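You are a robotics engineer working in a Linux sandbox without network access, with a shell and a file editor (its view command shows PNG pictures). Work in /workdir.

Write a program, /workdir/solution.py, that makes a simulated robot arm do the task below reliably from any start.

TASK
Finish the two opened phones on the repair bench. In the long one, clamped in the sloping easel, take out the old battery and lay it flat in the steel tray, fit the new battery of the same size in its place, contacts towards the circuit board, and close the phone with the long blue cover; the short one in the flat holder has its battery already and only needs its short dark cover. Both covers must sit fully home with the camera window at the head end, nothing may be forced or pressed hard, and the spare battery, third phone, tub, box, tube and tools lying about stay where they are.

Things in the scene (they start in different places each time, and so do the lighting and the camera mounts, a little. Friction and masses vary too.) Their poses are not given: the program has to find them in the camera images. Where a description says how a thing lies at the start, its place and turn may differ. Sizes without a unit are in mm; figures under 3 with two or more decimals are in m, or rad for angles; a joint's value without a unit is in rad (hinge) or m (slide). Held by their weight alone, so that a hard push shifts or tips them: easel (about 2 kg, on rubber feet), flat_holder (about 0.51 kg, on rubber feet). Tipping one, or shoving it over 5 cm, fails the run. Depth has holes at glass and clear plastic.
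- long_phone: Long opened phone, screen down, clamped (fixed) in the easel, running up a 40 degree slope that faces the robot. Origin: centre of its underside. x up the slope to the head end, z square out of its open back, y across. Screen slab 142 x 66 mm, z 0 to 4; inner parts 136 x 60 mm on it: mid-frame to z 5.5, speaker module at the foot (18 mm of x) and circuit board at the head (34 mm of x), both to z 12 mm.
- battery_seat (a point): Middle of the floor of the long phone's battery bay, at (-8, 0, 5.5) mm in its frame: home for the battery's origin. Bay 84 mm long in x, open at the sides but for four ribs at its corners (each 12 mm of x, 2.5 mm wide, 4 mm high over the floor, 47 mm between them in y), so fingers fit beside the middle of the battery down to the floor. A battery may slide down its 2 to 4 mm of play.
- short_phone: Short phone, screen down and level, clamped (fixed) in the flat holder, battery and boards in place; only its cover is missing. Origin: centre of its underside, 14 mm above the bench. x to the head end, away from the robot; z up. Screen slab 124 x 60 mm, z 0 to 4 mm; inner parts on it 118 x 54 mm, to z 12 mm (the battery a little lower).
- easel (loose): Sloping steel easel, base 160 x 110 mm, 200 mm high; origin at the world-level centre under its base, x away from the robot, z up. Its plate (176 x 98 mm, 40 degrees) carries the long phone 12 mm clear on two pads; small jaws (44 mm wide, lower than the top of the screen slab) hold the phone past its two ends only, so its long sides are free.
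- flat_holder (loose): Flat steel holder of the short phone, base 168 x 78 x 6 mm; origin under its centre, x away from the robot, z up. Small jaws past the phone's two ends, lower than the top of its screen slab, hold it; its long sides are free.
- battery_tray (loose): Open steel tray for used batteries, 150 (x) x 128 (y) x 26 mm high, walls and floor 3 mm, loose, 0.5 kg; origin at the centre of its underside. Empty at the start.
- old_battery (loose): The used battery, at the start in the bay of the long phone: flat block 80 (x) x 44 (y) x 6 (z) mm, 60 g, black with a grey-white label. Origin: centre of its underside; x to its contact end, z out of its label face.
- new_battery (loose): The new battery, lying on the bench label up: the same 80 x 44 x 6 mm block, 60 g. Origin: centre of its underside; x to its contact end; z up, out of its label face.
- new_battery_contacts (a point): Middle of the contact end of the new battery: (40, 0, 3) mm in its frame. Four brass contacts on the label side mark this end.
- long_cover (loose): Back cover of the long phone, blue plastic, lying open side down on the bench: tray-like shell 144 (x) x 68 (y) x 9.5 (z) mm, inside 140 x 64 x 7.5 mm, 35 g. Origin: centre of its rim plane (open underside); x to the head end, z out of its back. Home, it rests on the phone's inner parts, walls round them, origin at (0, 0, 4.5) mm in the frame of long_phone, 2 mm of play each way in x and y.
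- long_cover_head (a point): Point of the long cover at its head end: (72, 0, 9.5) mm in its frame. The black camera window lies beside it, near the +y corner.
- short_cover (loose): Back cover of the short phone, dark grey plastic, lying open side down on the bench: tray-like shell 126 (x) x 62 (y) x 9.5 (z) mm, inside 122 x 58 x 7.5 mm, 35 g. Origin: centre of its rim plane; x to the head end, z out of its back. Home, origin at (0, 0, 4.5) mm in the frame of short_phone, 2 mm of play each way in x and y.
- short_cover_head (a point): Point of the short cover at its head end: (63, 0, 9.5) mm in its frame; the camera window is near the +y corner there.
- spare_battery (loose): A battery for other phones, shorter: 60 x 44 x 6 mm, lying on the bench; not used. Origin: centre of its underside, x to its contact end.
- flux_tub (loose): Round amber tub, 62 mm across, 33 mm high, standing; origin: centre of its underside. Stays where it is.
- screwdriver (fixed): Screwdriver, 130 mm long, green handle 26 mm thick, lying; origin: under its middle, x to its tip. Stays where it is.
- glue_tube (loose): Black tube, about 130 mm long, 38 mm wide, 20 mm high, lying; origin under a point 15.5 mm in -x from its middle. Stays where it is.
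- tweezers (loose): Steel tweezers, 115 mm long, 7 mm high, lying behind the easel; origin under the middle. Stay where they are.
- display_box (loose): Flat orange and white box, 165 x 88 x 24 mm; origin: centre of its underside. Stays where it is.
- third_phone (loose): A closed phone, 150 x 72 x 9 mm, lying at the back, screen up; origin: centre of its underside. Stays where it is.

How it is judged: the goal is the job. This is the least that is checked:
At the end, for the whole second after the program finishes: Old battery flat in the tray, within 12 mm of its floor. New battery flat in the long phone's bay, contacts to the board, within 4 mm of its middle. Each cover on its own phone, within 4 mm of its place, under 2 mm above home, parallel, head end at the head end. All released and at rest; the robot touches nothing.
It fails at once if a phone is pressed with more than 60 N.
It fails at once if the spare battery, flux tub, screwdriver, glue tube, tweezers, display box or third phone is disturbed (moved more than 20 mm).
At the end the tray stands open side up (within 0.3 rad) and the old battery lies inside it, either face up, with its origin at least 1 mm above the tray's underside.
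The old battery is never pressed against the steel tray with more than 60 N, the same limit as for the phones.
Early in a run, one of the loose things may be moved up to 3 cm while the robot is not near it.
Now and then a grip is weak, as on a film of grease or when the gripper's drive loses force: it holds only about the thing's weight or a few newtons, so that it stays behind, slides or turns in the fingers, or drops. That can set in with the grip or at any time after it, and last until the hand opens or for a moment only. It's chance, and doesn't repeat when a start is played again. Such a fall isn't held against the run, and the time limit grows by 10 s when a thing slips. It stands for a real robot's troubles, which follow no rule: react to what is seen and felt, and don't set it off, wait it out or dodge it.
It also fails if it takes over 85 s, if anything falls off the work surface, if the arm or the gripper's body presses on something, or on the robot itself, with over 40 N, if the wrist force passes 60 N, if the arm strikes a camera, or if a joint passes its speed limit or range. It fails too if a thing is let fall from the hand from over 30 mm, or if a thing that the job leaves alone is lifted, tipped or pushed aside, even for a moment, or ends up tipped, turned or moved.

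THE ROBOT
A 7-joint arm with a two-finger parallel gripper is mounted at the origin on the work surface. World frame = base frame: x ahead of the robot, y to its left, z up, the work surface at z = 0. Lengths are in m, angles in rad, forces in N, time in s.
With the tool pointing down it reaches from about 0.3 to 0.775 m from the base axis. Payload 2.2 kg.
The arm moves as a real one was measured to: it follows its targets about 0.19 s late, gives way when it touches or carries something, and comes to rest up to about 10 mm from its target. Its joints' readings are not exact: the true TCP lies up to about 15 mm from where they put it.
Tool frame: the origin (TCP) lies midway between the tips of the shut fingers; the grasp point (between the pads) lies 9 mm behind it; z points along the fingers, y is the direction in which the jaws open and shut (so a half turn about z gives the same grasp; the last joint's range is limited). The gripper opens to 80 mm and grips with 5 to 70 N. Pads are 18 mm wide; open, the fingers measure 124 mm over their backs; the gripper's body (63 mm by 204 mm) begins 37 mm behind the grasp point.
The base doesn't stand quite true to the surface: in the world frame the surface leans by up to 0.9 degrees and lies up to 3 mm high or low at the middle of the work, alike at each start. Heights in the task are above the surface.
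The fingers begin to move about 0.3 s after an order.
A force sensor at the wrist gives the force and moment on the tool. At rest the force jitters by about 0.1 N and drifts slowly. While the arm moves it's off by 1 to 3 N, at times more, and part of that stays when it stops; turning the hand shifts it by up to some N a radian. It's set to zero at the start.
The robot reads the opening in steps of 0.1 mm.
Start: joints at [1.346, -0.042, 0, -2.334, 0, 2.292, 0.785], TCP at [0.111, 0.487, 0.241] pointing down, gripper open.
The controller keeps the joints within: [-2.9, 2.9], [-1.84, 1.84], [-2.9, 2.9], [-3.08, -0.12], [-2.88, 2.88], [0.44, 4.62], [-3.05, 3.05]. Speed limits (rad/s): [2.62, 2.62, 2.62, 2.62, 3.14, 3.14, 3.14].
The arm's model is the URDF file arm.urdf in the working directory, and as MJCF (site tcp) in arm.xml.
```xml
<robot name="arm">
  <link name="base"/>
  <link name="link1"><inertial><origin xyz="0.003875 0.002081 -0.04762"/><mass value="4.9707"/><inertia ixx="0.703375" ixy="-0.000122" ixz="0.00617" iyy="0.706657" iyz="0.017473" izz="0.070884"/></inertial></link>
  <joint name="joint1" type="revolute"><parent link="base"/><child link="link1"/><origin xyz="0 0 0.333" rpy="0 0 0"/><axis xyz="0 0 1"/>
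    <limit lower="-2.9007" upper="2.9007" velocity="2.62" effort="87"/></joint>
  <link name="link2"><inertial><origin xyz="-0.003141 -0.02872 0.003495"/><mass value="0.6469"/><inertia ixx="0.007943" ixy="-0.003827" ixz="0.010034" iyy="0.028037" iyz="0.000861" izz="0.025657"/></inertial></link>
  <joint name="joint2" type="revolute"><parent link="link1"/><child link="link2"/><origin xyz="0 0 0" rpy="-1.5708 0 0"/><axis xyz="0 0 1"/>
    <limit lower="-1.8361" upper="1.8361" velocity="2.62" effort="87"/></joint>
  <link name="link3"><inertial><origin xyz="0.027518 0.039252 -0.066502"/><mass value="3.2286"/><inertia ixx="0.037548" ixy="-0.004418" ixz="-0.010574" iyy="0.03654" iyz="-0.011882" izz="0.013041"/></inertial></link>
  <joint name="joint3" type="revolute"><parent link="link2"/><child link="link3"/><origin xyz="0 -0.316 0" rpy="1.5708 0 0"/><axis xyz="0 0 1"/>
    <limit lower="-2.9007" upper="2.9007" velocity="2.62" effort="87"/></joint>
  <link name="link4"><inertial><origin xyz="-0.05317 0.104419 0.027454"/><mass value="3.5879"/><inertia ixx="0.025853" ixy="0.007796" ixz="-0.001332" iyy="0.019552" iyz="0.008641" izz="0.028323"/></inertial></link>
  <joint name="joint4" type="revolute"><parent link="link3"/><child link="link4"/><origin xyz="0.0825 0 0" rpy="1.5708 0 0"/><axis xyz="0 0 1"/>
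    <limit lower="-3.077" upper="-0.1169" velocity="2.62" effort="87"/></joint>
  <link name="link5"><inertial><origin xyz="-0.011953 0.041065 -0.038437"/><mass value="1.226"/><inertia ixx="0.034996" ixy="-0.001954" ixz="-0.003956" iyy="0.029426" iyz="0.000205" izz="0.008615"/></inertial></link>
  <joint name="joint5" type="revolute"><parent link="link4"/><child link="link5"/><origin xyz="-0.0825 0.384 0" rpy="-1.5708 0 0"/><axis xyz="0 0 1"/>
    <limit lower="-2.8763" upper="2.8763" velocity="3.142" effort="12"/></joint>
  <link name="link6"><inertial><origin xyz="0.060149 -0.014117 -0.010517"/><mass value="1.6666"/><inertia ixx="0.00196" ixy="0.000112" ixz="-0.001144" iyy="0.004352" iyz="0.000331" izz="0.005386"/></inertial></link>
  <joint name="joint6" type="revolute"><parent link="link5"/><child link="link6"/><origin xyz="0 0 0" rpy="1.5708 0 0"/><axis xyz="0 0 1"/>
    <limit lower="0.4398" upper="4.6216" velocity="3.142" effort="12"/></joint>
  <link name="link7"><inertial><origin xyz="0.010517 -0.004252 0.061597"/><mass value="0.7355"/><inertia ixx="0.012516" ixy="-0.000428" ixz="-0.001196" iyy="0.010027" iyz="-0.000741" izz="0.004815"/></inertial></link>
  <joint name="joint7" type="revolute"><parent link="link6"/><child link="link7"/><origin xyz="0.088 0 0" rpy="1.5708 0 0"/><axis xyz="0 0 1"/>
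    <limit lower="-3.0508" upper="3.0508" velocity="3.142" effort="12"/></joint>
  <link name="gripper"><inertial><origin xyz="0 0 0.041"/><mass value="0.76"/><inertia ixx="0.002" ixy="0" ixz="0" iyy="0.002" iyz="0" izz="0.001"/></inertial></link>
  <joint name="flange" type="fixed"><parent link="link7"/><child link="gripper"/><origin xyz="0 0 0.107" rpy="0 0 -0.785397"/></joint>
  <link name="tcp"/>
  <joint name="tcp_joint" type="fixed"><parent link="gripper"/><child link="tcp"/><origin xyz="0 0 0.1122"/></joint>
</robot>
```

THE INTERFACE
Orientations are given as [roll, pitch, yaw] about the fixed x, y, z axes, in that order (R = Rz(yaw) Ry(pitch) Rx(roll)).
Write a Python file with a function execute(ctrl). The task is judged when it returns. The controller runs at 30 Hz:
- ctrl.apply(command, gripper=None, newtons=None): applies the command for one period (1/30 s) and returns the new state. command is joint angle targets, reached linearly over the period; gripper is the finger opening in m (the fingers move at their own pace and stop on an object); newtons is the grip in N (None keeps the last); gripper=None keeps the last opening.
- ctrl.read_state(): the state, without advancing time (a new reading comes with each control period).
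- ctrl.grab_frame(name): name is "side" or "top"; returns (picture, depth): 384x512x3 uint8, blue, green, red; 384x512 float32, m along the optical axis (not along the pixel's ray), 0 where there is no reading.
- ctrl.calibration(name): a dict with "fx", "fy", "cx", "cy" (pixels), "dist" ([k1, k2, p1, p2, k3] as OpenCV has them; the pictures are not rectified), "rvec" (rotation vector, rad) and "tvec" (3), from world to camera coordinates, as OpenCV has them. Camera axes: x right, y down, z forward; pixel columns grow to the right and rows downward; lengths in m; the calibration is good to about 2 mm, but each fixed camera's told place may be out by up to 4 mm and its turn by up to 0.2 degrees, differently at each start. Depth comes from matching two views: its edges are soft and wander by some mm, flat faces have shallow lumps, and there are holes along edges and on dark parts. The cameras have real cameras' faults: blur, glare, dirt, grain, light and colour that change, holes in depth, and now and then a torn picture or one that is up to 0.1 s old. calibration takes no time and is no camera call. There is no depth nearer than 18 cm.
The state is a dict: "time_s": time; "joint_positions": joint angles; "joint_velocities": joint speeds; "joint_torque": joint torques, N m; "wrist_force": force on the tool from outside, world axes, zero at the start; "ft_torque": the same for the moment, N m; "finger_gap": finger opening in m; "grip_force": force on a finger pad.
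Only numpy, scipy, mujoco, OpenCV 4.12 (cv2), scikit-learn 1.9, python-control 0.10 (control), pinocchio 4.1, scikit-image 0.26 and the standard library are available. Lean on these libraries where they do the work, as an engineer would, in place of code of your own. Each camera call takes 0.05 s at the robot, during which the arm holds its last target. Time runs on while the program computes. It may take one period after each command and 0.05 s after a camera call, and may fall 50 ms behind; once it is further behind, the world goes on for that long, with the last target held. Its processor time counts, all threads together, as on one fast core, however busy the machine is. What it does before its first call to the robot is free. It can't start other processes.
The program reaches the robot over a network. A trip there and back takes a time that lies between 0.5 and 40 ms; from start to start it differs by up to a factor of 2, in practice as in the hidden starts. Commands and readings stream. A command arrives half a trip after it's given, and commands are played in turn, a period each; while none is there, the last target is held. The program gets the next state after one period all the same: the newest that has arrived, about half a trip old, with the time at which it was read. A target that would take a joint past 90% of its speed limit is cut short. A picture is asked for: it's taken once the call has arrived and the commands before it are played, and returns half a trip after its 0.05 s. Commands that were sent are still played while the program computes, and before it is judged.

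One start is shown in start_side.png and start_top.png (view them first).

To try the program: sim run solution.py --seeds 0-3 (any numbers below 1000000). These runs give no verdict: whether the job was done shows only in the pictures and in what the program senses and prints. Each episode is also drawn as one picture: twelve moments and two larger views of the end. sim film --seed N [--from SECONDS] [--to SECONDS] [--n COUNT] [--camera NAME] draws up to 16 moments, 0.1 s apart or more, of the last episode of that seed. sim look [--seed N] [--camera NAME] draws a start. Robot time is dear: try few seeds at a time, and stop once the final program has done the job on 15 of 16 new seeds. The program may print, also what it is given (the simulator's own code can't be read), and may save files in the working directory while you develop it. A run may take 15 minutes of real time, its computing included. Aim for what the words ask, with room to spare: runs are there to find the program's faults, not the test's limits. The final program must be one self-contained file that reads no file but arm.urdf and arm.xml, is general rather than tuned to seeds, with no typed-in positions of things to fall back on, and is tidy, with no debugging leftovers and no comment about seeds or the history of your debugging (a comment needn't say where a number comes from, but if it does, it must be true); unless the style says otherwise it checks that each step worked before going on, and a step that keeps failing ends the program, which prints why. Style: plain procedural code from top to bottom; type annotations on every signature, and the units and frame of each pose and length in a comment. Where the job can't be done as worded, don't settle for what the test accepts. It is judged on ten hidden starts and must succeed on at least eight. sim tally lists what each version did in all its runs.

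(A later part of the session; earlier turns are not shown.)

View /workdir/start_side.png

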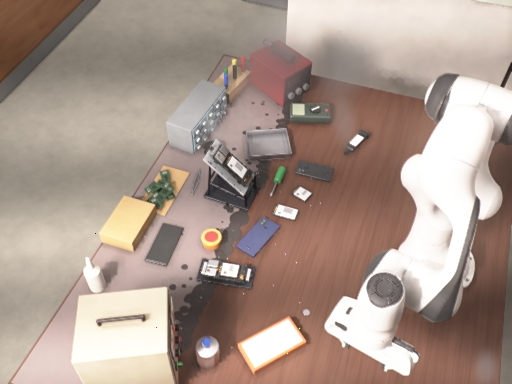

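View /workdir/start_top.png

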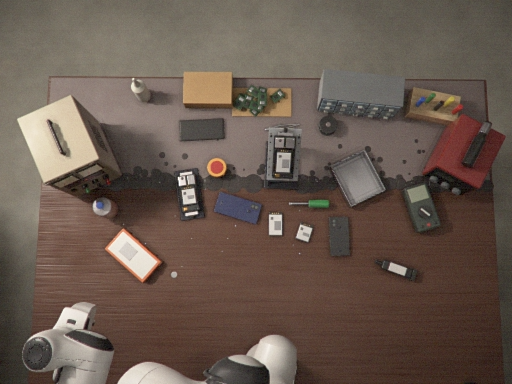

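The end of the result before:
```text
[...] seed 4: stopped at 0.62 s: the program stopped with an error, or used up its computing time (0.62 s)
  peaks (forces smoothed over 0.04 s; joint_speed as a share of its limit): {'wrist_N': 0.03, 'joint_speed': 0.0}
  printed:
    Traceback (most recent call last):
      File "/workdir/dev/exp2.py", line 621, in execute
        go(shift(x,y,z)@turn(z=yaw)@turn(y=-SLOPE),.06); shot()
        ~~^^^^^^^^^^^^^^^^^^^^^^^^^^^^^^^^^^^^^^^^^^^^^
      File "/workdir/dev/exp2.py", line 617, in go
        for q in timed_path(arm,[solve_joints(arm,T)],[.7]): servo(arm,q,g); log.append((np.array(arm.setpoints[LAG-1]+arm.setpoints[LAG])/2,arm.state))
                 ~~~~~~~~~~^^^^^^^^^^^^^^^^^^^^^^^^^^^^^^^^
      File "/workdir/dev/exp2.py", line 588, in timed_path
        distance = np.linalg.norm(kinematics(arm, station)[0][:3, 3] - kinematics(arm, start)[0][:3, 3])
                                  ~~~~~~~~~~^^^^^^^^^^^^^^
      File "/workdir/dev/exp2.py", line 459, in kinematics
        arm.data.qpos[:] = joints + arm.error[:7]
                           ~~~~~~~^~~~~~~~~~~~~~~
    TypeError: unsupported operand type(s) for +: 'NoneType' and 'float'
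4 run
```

```bash
cd /workdir; cat > dev/t4.py <<'E'
from off import *
import mujoco
class C:
    def read_state(s): return {'joint_positions':np.zeros(7),'wrist_force':np.zeros(3)}
arm=S.open_arm(C(),mujoco.MjModel.from_xml_path('/workdir/arm.xml'))
S.JOINT_LOW[:]=-9;S.JOINT_HIGH[:]=9
for x,y,z,yaw in ((.42,.3,.13,0),(.42,.3,.13,.6),(.5,0,.27,0),(.38,0,.13,0),(.45,-.3,.12,0),(.52,0,.14,0),(.52,.1,.14,-.2),(.45,0,.22,0),(.4,0,.28,0),(.35,0,.33,0),(.7,.1,.14,0)):
    print(x,y,z,yaw,S.solve_joints(arm,S.shift(x,y,z)@S.turn(z=yaw)@S.turn(y=-S.SLOPE)))
E
cd dev; python t4.py
```

```text
0.42 0.3 0.13 0 [ 0.626  0.182  0.    -2.444 -1.77   2.747  3.077]
0.42 0.3 0.13 0.6 [ 0.637  0.302  0.    -2.7    0.045  3.7    0.776]
0.5 0 0.27 0 [-0.    -0.212  0.    -2.781  0.     3.267  0.785]
0.38 0 0.13 0 [-0.     0.158  0.    -3.092 -0.     3.948  0.785]
0.45 -0.3 0.12 0 [-0.584  0.26   0.    -2.36   1.803  2.769 -1.503]
0.52 0 0.14 0 [-0.     0.271  0.    -2.697  0.     3.666  0.785]
0.52 0.1 0.14 -0.2 [ 0.133  0.196  0.    -2.383 -2.037  2.904  3.093]
0.45 0 0.22 0 [ 0.    -0.18   0.    -2.948  0.     3.466  0.785]
0.4 0 0.28 0 [-0.    -0.608  0.    -3.074  0.     3.165  0.785]
0.35 0 0.33 0 [-0.    -1.044  0.    -3.142  0.     2.796  0.785]
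0.7 0.1 0.14 0 None
```

```bash
cd /workdir; python - <<'E'
s=open('src/d_arm.py').read()
a=s.index("def joint_step"); b=s.index("def learn(")
s=s[:a]+'''def joint_step(arm: Arm, goal: Array, joints: Array, straighten: float = 0.0) -> tuple[Array, float]:
    """One Newton step (rad) towards a hand pose, and how far (m and rad) the pose still is.

    straighten (0 to 1) also swings the elbow towards where joints 3 and 5 are nearest to zero.
    """
    pose, jacobian = kinematics(arm, joints)
    miss = np.r_[goal[:3, 3] - pose[:3, 3], cv2.Rodrigues(goal[:3, :3] @ pose[:3, :3].T)[0][:, 0]]
    left, gains, right = np.linalg.svd(jacobian)
    change = right[:6].T @ (left.T @ miss * gains / (gains ** 2 + 1e-6))
    swing = right[6]
    wish = swing * [0, 0, 1, 0, 1, 0, 0]
    return change - straighten * swing * (wish @ (joints + change)) / (wish @ swing), float(np.linalg.norm(miss))


def solve_joints(arm: Arm, goal: Array) -> Array | None:
    """Joint readings (rad) for a hand pose, elbow up; None if it is out of range."""
    wrist = transform(goal, np.array([0, 0, 0.22]))
    bearing = np.arctan2(wrist[1], wrist[0])
    lean = -np.arcsin(goal[:2, 2] @ [np.cos(bearing), np.sin(bearing)])
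    heading = np.arctan2(-goal[0, 1], goal[1, 1])
    joints = np.array([bearing, 0.3, 0, -2.3, 0, 2.6 + lean, np.pi / 4 + bearing - heading])
    for count in range(25):
        change, miss = joint_step(arm, goal, joints, 0.5 if count < 10 else 0.0)
        if miss < 1e-5:
            joints[6] = (joints[6] + np.pi) % (2 * np.pi) - np.pi
            return joints if ((joints > JOINT_LOW) & (joints < JOINT_HIGH)).all() else None
        joints = joints + change * min(1, 0.4 / np.abs(change).max())
    return None


'''+s[b:]
open('src/d_arm.py','w').write(s)
E
cat >> dev/t4.py <<'E'
print()
for x,y,yaw in ((.52,.12,-.2),(.53,-.1,.2),(.6,.16,-.2),(.7,.16,-.2),(.7,-.1,.2),(.62,0,.2),(.7,0,0)):
  for back in (0.01,.08,.16):
    T=S.shift(x,y)@S.turn(z=yaw)@S.LONG_PHONE@S.shift(z=back); q=S.solve_joints(arm,T)
    print(x,y,yaw,back,q,None if q is None else np.linalg.svd(S.kinematics(arm,q)[1])[1][-1].round(3))
E
cd dev; python t4.py
```

```text
0.42 0.3 0.13 0 [ 1.93   0.611 -1.073 -2.636  0.307  3.355  1.524]
0.42 0.3 0.13 0.6 [ 0.657  0.302 -0.023 -2.7    0.032  3.7    0.789]
0.5 0 0.27 0 [ 0.    -0.212 -0.    -2.781 -0.     3.267  0.785]
0.38 0 0.13 0 [-0.     0.158  0.    -3.092  0.     3.948  0.785]
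0.45 -0.3 0.12 0 [-1.759  0.629  0.967 -2.558 -0.296  3.375  0.083]
0.52 0 0.14 0 [-0.     0.271  0.    -2.697 -0.     3.666  0.785]
0.52 0.1 0.14 -0.2 [ 1.062  0.392 -0.652 -2.611  0.551  3.532  0.926]
0.45 0 0.22 0 [-0.    -0.18  -0.    -2.948 -0.     3.466  0.785]
0.4 0 0.28 0 [-0.    -0.608 -0.    -3.074 -0.     3.164  0.785]
0.35 0 0.33 0 [-0.    -1.044 -0.    -3.142  0.     2.796  0.785]
0.7 0.1 0.14 0 [ 0.405  0.605 -0.258 -2.055  0.054  3.328  0.972]

0.52 0.12 -0.2 0.01 [ 1.264  0.43  -0.812 -2.62   0.501  3.487  1.048] 0.085
0.52 0.12 -0.2 0.08 [ 1.994  0.415 -1.491 -2.773  0.412  3.334  1.181] 0.069
0.52 0.12 -0.2 0.16 [-0.239 -0.457  0.545 -2.836 -0.879  3.008  2.161] 0.065
0.53 -0.1 0.2 0.01 [-1.092  0.398  0.688 -2.603 -0.533  3.515  0.627] 0.084
0.53 -0.1 0.2 0.08 [-1.896  0.366  1.444 -2.761 -0.451  3.367  0.491] 0.062
0.53 -0.1 0.2 0.16 [ 0.176 -0.404 -0.393 -2.806  1.071  2.999 -0.678] 0.06
0.6 0.16 -0.2 0.01 [ 1.194  0.597 -0.838 -2.354  0.188  3.322  1.363] 0.14
0.6 0.16 -0.2 0.08 [ 1.597  0.491 -1.188 -2.5    0.185  3.234  1.378] 0.102
0.6 0.16 -0.2 0.16 [ 0.219 -0.109  0.114 -2.506 -1.226  2.798  2.424] 0.115
0.7 0.16 -0.2 0.01 [ 0.873  0.709 -0.658 -2.007 -0.014  3.186  1.467] 0.164
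0.7 0.16 -0.2 0.08 [ 1.107  0.548 -0.853 -2.175 -0.071  3.143  1.513] 0.136
0.7 0.16 -0.2 0.16 [ 1.48   0.348 -1.21  -2.308 -0.399  3.03   1.763] 0.085
0.7 -0.1 0.2 0.01 [-0.73   0.66   0.582 -2.063 -0.046  3.255  0.272] 0.162
0.7 -0.1 0.2 0.08 [-0.981  0.493  0.798 -2.237 -0.025  3.214  0.252] 0.124
0.7 -0.1 0.2 0.16 [-1.508  0.362  1.282 -2.393 -0.013  3.12   0.241] 0.08
0.62 0 0.2 0.01 [-0.445  0.445  0.368 -2.385 -0.233  3.472  0.669] 0.121
0.62 0 0.2 0.08 [-0.802  0.245  0.654 -2.537 -0.446  3.407  0.842] 0.057
0.62 0 0.2 0.16 [-2.098  0.26   1.876 -2.668 -0.67   3.241  0.98 ] 0.056
0.7 0 0 0.01 [ 0.     0.555 -0.    -2.113  0.     3.366  0.785] 0.148
0.7 0 0 0.08 [-0.     0.337  0.    -2.3   -0.     3.335  0.785] 0.1
0.7 0 0 0.16 [-0.     0.076  0.    -2.474  0.     3.249  0.785] 0.026
```

```bash
cd /workdir; cat > dev/t5.py <<'E'
from off import *
import mujoco,inspect
class C:
    def read_state(s): return {'joint_positions':np.zeros(7),'wrist_force':np.zeros(3)}
arm=S.open_arm(C(),mujoco.MjModel.from_xml_path('/workdir/arm.xml'))
src=open('/workdir/src/d_arm.py').read(); src=src[src.index('def joint_step'):src.index('def solve_joints')]
def cont(q,T0,tw):
    for u in np.linspace(0,1,12)[1:]:
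        for i in range(2): q=q+S.joint_step(arm,T0@S.from_twist(u*np.array(tw)),q)[0]
    return q
rng=np.random.default_rng(0); E=np.c_[rng.uniform(.51,.71,200),rng.uniform(-.12,.18,200),rng.uniform(-.2,.2,200)]
for w in (.1,.3,1,3):
    exec(src.replace('0, 1, 0, 0]',f'0, {w}, 0, 0]'),S.__dict__); o=[]
    for x,y,yaw in E:
        T=S.shift(x,y)@S.turn(z=yaw)@S.LONG_PHONE@S.shift(z=.006); q=S.solve_joints(arm,T)
        if q is None: print('none',x,y,yaw); continue
        q13=cont(q,T,[0,0,.13,0,0,0]); q5=cont(q,T,[0,0,.05,0,0,0])
        o.append([abs(q[0]),abs(q[4]),abs(q[6]-.785),abs(q5-q).max(),abs(q13-q).max(),abs(cont(q,T,[0,0,0,.06,0,0])-q).max(),abs(cont(q,T,[0,.005,0,0,0,0])-q).max(),-q13[3],np.linalg.norm(S.twist_between(S.kinematics(arm,(q+q5)/2)[0],T)[:2])*1e3])
    print(w,np.median(o,0),np.max(o,0))
E
cd dev; python t5.py
```

```text
0.1 [0.294 0.345 0.122 0.165 0.707 0.187 0.022 2.493 1.277] [0.976 1.356 0.777 0.371 1.383 0.527 0.05  3.014 2.778]
0.3 [0.325 0.22  0.047 0.166 0.754 0.184 0.022 2.522 1.401] [1.042 1.1   0.503 0.477 1.518 0.246 0.033 3.014 5.505]
1 [0.382 0.099 0.06  0.172 0.765 0.177 0.021 2.558 1.516] [1.34  0.566 0.553 0.407 1.6   0.197 0.023 3.013 5.204]
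3 [0.422 0.044 0.151 0.174 0.767 0.172 0.02  2.585 1.586] [1.383 0.21  0.67  0.434 1.436 0.195 0.023 3.011 6.941]
```

```bash
cd /workdir; sed -i 's/wish = swing \* \[0, 0, 1, 0, 1, 0, 0\]/wish = swing * [0, 0, 1, 0, 0.5, 0, 0]/' src/d_arm.py
sed -i 's/((.42,.3,.13,0,.25),(.5,0,.27,0,None),(.38,0,.13,0,-.05),(.45,-.3,.12,0,-.25))/((.44,.3,.15,.6,.25),(.55,.08,.26,-.1,None),(.46,-.06,.2,-.13,-.05),(.45,-.3,.14,-.59,-.25))/' src/z_main.py; cat src/*.py > dev/exp2.py; sim run dev/exp2.py --seeds 1; ls data
```

```text
seed 1: ran (24.77 s, 0.41 s of it while the program computed)
  peaks (forces smoothed over 0.04 s; joint_speed as a share of its limit): {'wrist_N': 10.79, 'joint_speed': 0.54}
  printed:
    True [0.441  0.264  0.0041] [-5.9 -3.8 14.7]
    True [ 0.399  -0.0269  0.004 ] [-9.5  1.4 22.8]
    True [ 0.3901 -0.2219  0.0052] [-5.6  3.1 11.7]
seed 1 drawn, picture: /workdir/pics/film_30_1.png
1 run
arm.npy
exp1.pkl
hand_00.45343.pkl
p2.pkl
poses.pkl
rec_00.02360.pkl
rec_00.05671.pkl
rec_00.10931.pkl
rec_00.12622.pkl
rec_00.12912.pkl
rec_00.13527.pkl
rec_00.18155.pkl
rec_00.20663.pkl
rec_00.20875.pkl
rec_00.24496.pkl
rec_00.26518.pkl
rec_00.31339.pkl
rec_00.31791.pkl
rec_00.33565.pkl
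rec_00.33822.pkl
rec_00.37184.pkl
rec_00.37999.pkl
rec_00.39644.pkl
rec_00.40941.pkl
rec_00.42169.pkl
rec_00.45343.pkl
rec_00.46999.pkl
rec_00.47737.pkl
rec_00.50981.pkl
```

```bash
cd /workdir; sim run dev/exp2.py --seeds 2-5 | grep -v picture; cat > dev/t6.py <<'E'
from off import *
import mujoco
import matplotlib; matplotlib.use('Agg'); import matplotlib.pyplot as plt
import os
class C:
    def read_state(s): return {'joint_positions':np.zeros(7),'wrist_force':np.zeros(3)}
M=mujoco.MjModel.from_xml_path('/workdir/arm.xml')
def load():
  for f in sorted(glob.glob('/workdir/data/hand_*.pkl'),key=os.path.getmtime):
    shots,touch,log,world=pickle.load(open(f,'rb')); arm=S.open_arm(C(),M); arm.world=world
    yield arm,[(q,g,[S.View(S.Camera(**c),i.astype(np.float32),d,n) for c,i,d,n in vs]) for q,g,vs in shots],touch,log
if __name__=='__main__':
  D=list(load()); rows=[]
  for arm,shots,touch,log in D:
    row=[]
    for q,g,vs in shots:
        if g<.01: continue
        T=S.kinematics(arm,q)[0]; z,y=np.mgrid[-20:90:.4,120:-120:-.4]*1e-3
        im=S.sample(vs[0].image,S.project(vs[0].camera,S.transform(T,np.dstack([z*0+.009,y,z])))[0]).clip(0,255).astype(np.uint8)
        for yy in (-102,-30,0,30,102): im[:,int((120-yy)/.4)]=(0,255,0)
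        for zz in (0,20,40): im[int((20+zz)/.4)]=(0,255,0)
        row.append(cv2.resize(im,None,fx=.8,fy=.8,interpolation=cv2.INTER_AREA))
    rows.append(np.hstack(row))
  cv2.imwrite('/tmp/a.png',np.vstack(rows))
  arm,shots,touch,log=D[0]; f,ax=plt.subplots(3,1,figsize=(18,10))
  e=np.array([S.twist_between(S.kinematics(arm,q)[0],S.kinematics(arm,s['joint_positions'])[0]) for q,s in log])
  ax[0].plot(e[:,:3]*1e3); ax[1].plot(e[:,3:]*57.3); ax[2].plot([s['wrist_force'] for q,s in log]); [a.grid() for a in ax]; plt.savefig('/tmp/b.png')
E
cd dev; python t6.py
```

View /tmp/a.png

View /tmp/b.png

```text
seed 2: ran (24.82 s, 0.44 s of it while the program computed)
  peaks (forces smoothed over 0.04 s; joint_speed as a share of its limit): {'wrist_N': 10.52, 'joint_speed': 0.55}
  printed:
    True [0.3152 0.2818 0.0048] [-5.4 -4.6 15.6]
    True [ 0.396  -0.0509  0.0043] [-3.9  0.3  9.9]
    True [ 0.4859 -0.2553  0.0054] [-5.2  2.8 12. ]
seed 3: ran (24.68 s, 0.4 s of it while the program computed)
  peaks (forces smoothed over 0.04 s; joint_speed as a share of its limit): {'wrist_N': 12.56, 'joint_speed': 0.55}
  printed:
    True [0.4168 0.2552 0.0054] [-1.3 -0.5  6.1]
    True [ 0.3569 -0.051   0.0036] [-2.6  0.3  8.5]
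    True [ 0.4799 -0.2582  0.0047] [-5.7  3.  12.2]
seed 4: ran (25.16 s, 0.38 s of it while the program computed)
  peaks (forces smoothed over 0.04 s; joint_speed as a share of its limit): {'wrist_N': 9.97, 'joint_speed': 0.55}
  printed:
    True [0.4201 0.2492 0.0051] [-5.4 -2.9 10.4]
    True [ 0.42   -0.0209  0.0041] [-8.6  1.  25.1]
    True [ 0.4201 -0.189   0.0044] [-6.9  3.  16.4]
seed 5: ran (24.54 s, 0.4 s of it while the program computed)
  peaks (forces smoothed over 0.04 s; joint_speed as a share of its limit): {'wrist_N': 10.16, 'joint_speed': 0.54}
  printed:
    True [0.3989 0.2462 0.0047] [-7.4 -4.1 20.1]
    True [ 0.42   -0.0899  0.0045] [-3.2  1.2 13.5]
    True [ 0.336  -0.252   0.0047] [-7.   5.7 21.6]
4 run
```

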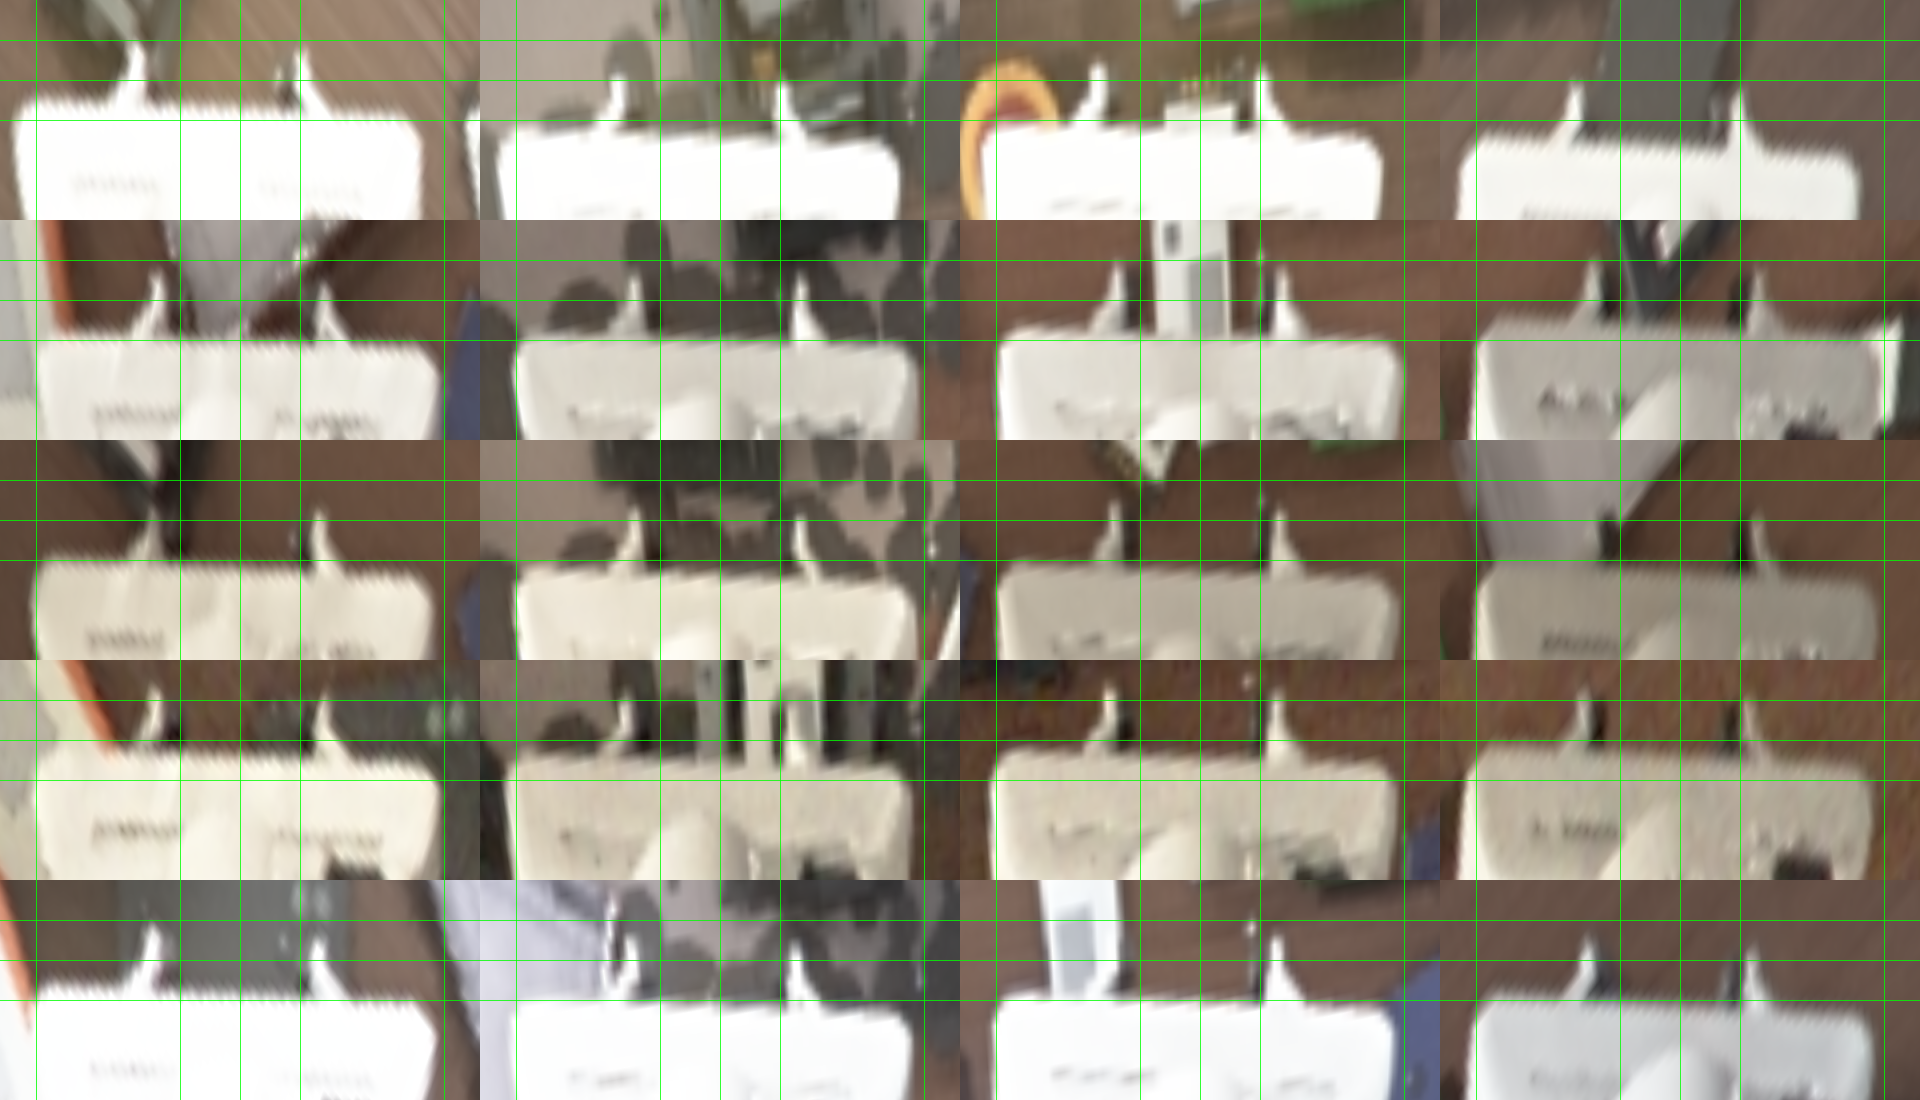

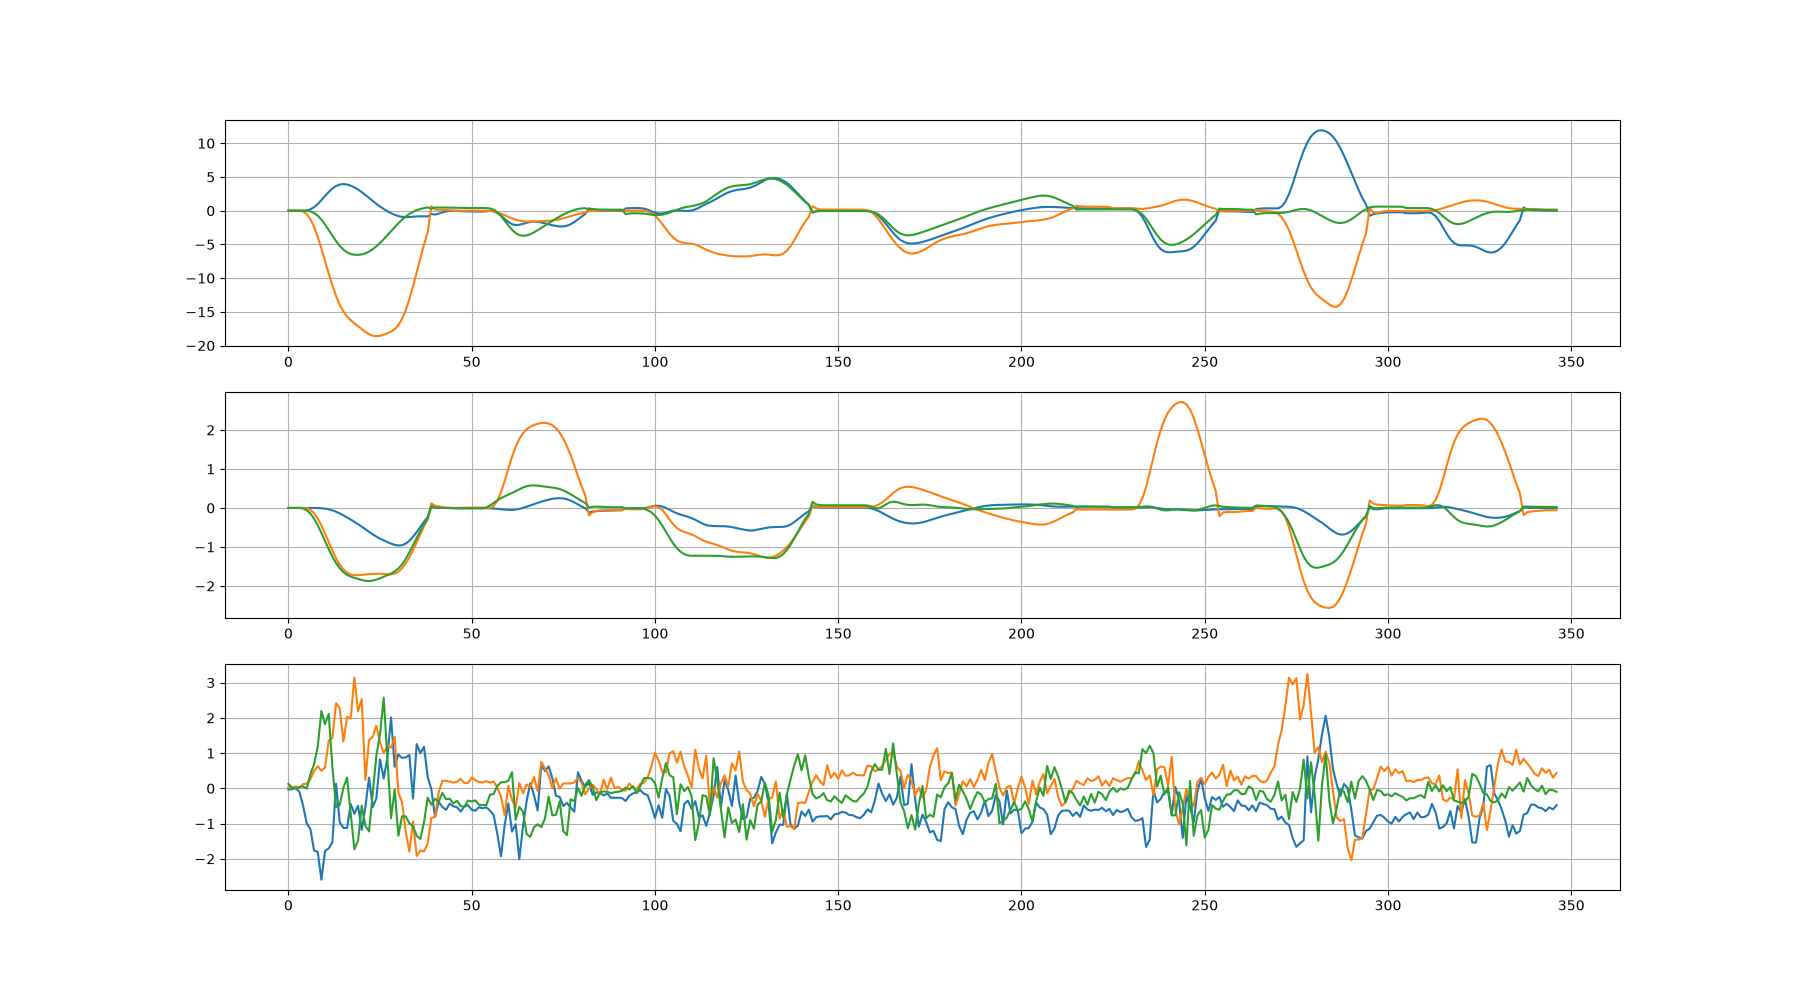

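```bash
cd /workdir; cat > dev/t7.py <<'E'
from t6 import *
e=S.edge
ED=np.vstack([e((18.5,-92,47.5),(18.5,92,47.5),1),e((15,100.7,54),(15,100.7,90),1),e((15,-100.7,90),(15,-100.7,54),1)])
pics=[]
for arm,shots,touch,log in load():
    ms=[]
    for q,g,vs in shots:
        if g<.01: continue
        T=S.kinematics(arm,q)[0]; T2,I,f=S.fit_edges(vs[:1],ED,T,np.array([.008,.008,1e-5,1e-5,1e-5,.02])); ms.append((q,T2,I))
        print(S.twist_between(T,T2)[[0,1,5]]*[1e3,1e3,57.3],round(f,2),end='  '); pics.append(draw(vs[0],[(ED,T2)],T[:3,3],48,4))
    print()
    def upd(q,T2,I):
        arm.state={'joint_positions':q}; N=np.diag([.0007]*3+[.003]*3)**2; I=I@np.linalg.inv(np.eye(6)+N@I); S.learn(arm,S.twist_between(S.hand_pose(arm),T2),I)
    def show():
        for q,T2,I in ms:
            T=S.kinematics(arm,q)[0]; d=S.twist_between(T,T2); ii=[0,1,5]; print(np.linalg.solve(I[np.ix_(ii,ii)],(I@d)[ii])*[1e3,1e3,57.3],end='  ')
        print(np.array([S.kinematics(arm,q)[0][2,3] for q in touch])*1e3)
    upd(*ms[1]); arm.state={'joint_positions':touch[1]}; S.learn_height(arm,-S.hand_pose(arm)[2,3]); show()
    for i in (0,2,3): upd(*ms[i])
    for i in (0,2): arm.state={'joint_positions':touch[i]}; S.learn_height(arm,-S.hand_pose(arm)[2,3])
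    show(); print('   err',arm.error*1e3)
cv2.imwrite('/tmp/a.png',np.vstack([np.hstack(pics[i:i+4]) for i in range(0,20,4)]))
E
cd dev; python t7.py
```

View /tmp/a.png

```text
[-1.607 10.271 -1.18 ] 0.88  [-9.582 11.226 -1.023] 0.82  [-7.695  9.395 -1.286] 0.68  [-12.125   9.786  -1.3  ] 0.9  
[-0.729 -1.734 -0.664]  [-0.104  0.47  -0.499]  [ 1.131 -0.797 -0.753]  [-0.01   2.796 -0.763]  [-0.296  0.102  1.354]
[-0.142 -0.37  -0.155]  [-0.458  0.889 -0.071]  [ 0.344 -0.855 -0.244]  [-0.266  0.841 -0.216]  [-0.234 -0.208  0.373]
   err [ 5.371  0.985  6.921 -6.546 14.931 -6.757 12.97  -1.614  7.847 -1.75   1.445 -0.856 -1.22 ]
[-5.115  2.906 -1.207] 0.76  [-4.995  1.692 -0.943] 0.88  [-2.86   0.498 -1.238] 0.78  [-1.932  3.482 -1.34 ] 0.78  
[-2.583 -0.095 -0.524]  [-0.06   0.173 -0.274]  [ 2.862 -1.492 -0.529]  [ 5.114  3.383 -0.651]  [1.412 0.108 0.77 ]
[-0.184  0.544 -0.218]  [-0.284  0.185 -0.067]  [ 0.075 -0.588 -0.277]  [ 0.453  1.144 -0.324]  [ 0.427 -0.392  0.063]
   err [ 4.088  2.434  6.649 -3.673 13.587 -1.146 14.769 -0.191 -1.567 -2.44  -1.185 -0.356  1.221]
[-7.442  2.934 -1.448] 0.76  [-9.519  2.474 -1.242] 0.92  [-8.252  1.072 -1.404] 0.86  [-8.666  2.116 -1.363] 0.86  
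[-1.924 -2.528 -0.61 ]  [-0.138  0.216 -0.382]  [ 1.997 -1.971 -0.544]  [ 2.773  2.42  -0.57 ]  [0.616 0.087 0.249]
[-0.209 -0.678 -0.248]  [-0.541  0.918 -0.127]  [ 0.152 -0.875 -0.195]  [ 0.018  0.896 -0.148]  [ 0.092 -0.178 -0.04 ]
   err [ 3.129  0.886  3.998 -7.941 15.187 -6.957 11.772 -2.119  1.264 -1.62  -0.966 -1.022  0.267]
[ 1.793  2.082 -1.166] 0.74  [-0.024  4.617 -0.995] 0.82  [ 2.482  4.385 -1.315] 0.85  [ 0.604  8.925 -1.313] 0.92  
[-1.141 -0.553 -0.415]  [ 0.058  0.273 -0.329]  [ 3.176  0.188 -0.511]  [ 4.465  5.476 -0.539]  [0.393 0.182 0.938]
[-0.063  0.152 -0.193]  [-0.34   0.152 -0.113]  [ 0.111 -0.275 -0.323]  [ 0.381  1.121 -0.224]  [ 0.182 -0.224  0.241]
   err [ 4.447  1.488  6.595 -3.401 13.16  -0.644 14.369  4.577  1.368 -3.13   0.13  -0.276  0.428]
[-3.255  4.438 -1.475] 0.71  [-6.528  5.956 -1.07 ] 0.78  [-4.903  3.543 -1.444] 0.81  [-6.856  4.97  -1.458] 0.9  
[-1.408 -2.448 -0.921]  [ 0.088  0.436 -0.546]  [ 1.911 -2.145 -0.886]  [ 2.259  1.491 -0.909]  [-0.032  0.107  0.404]
[-0.329 -0.459 -0.256]  [-0.317  1.137  0.002]  [ 0.22  -0.756 -0.219]  [-0.068  0.804 -0.207]  [-0.082 -0.097  0.118]
   err [ 3.526  1.598  5.109 -4.306 15.175 -6.804 12.939 -0.71   2.955 -2.295 -0.069 -0.563 -0.158]
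```

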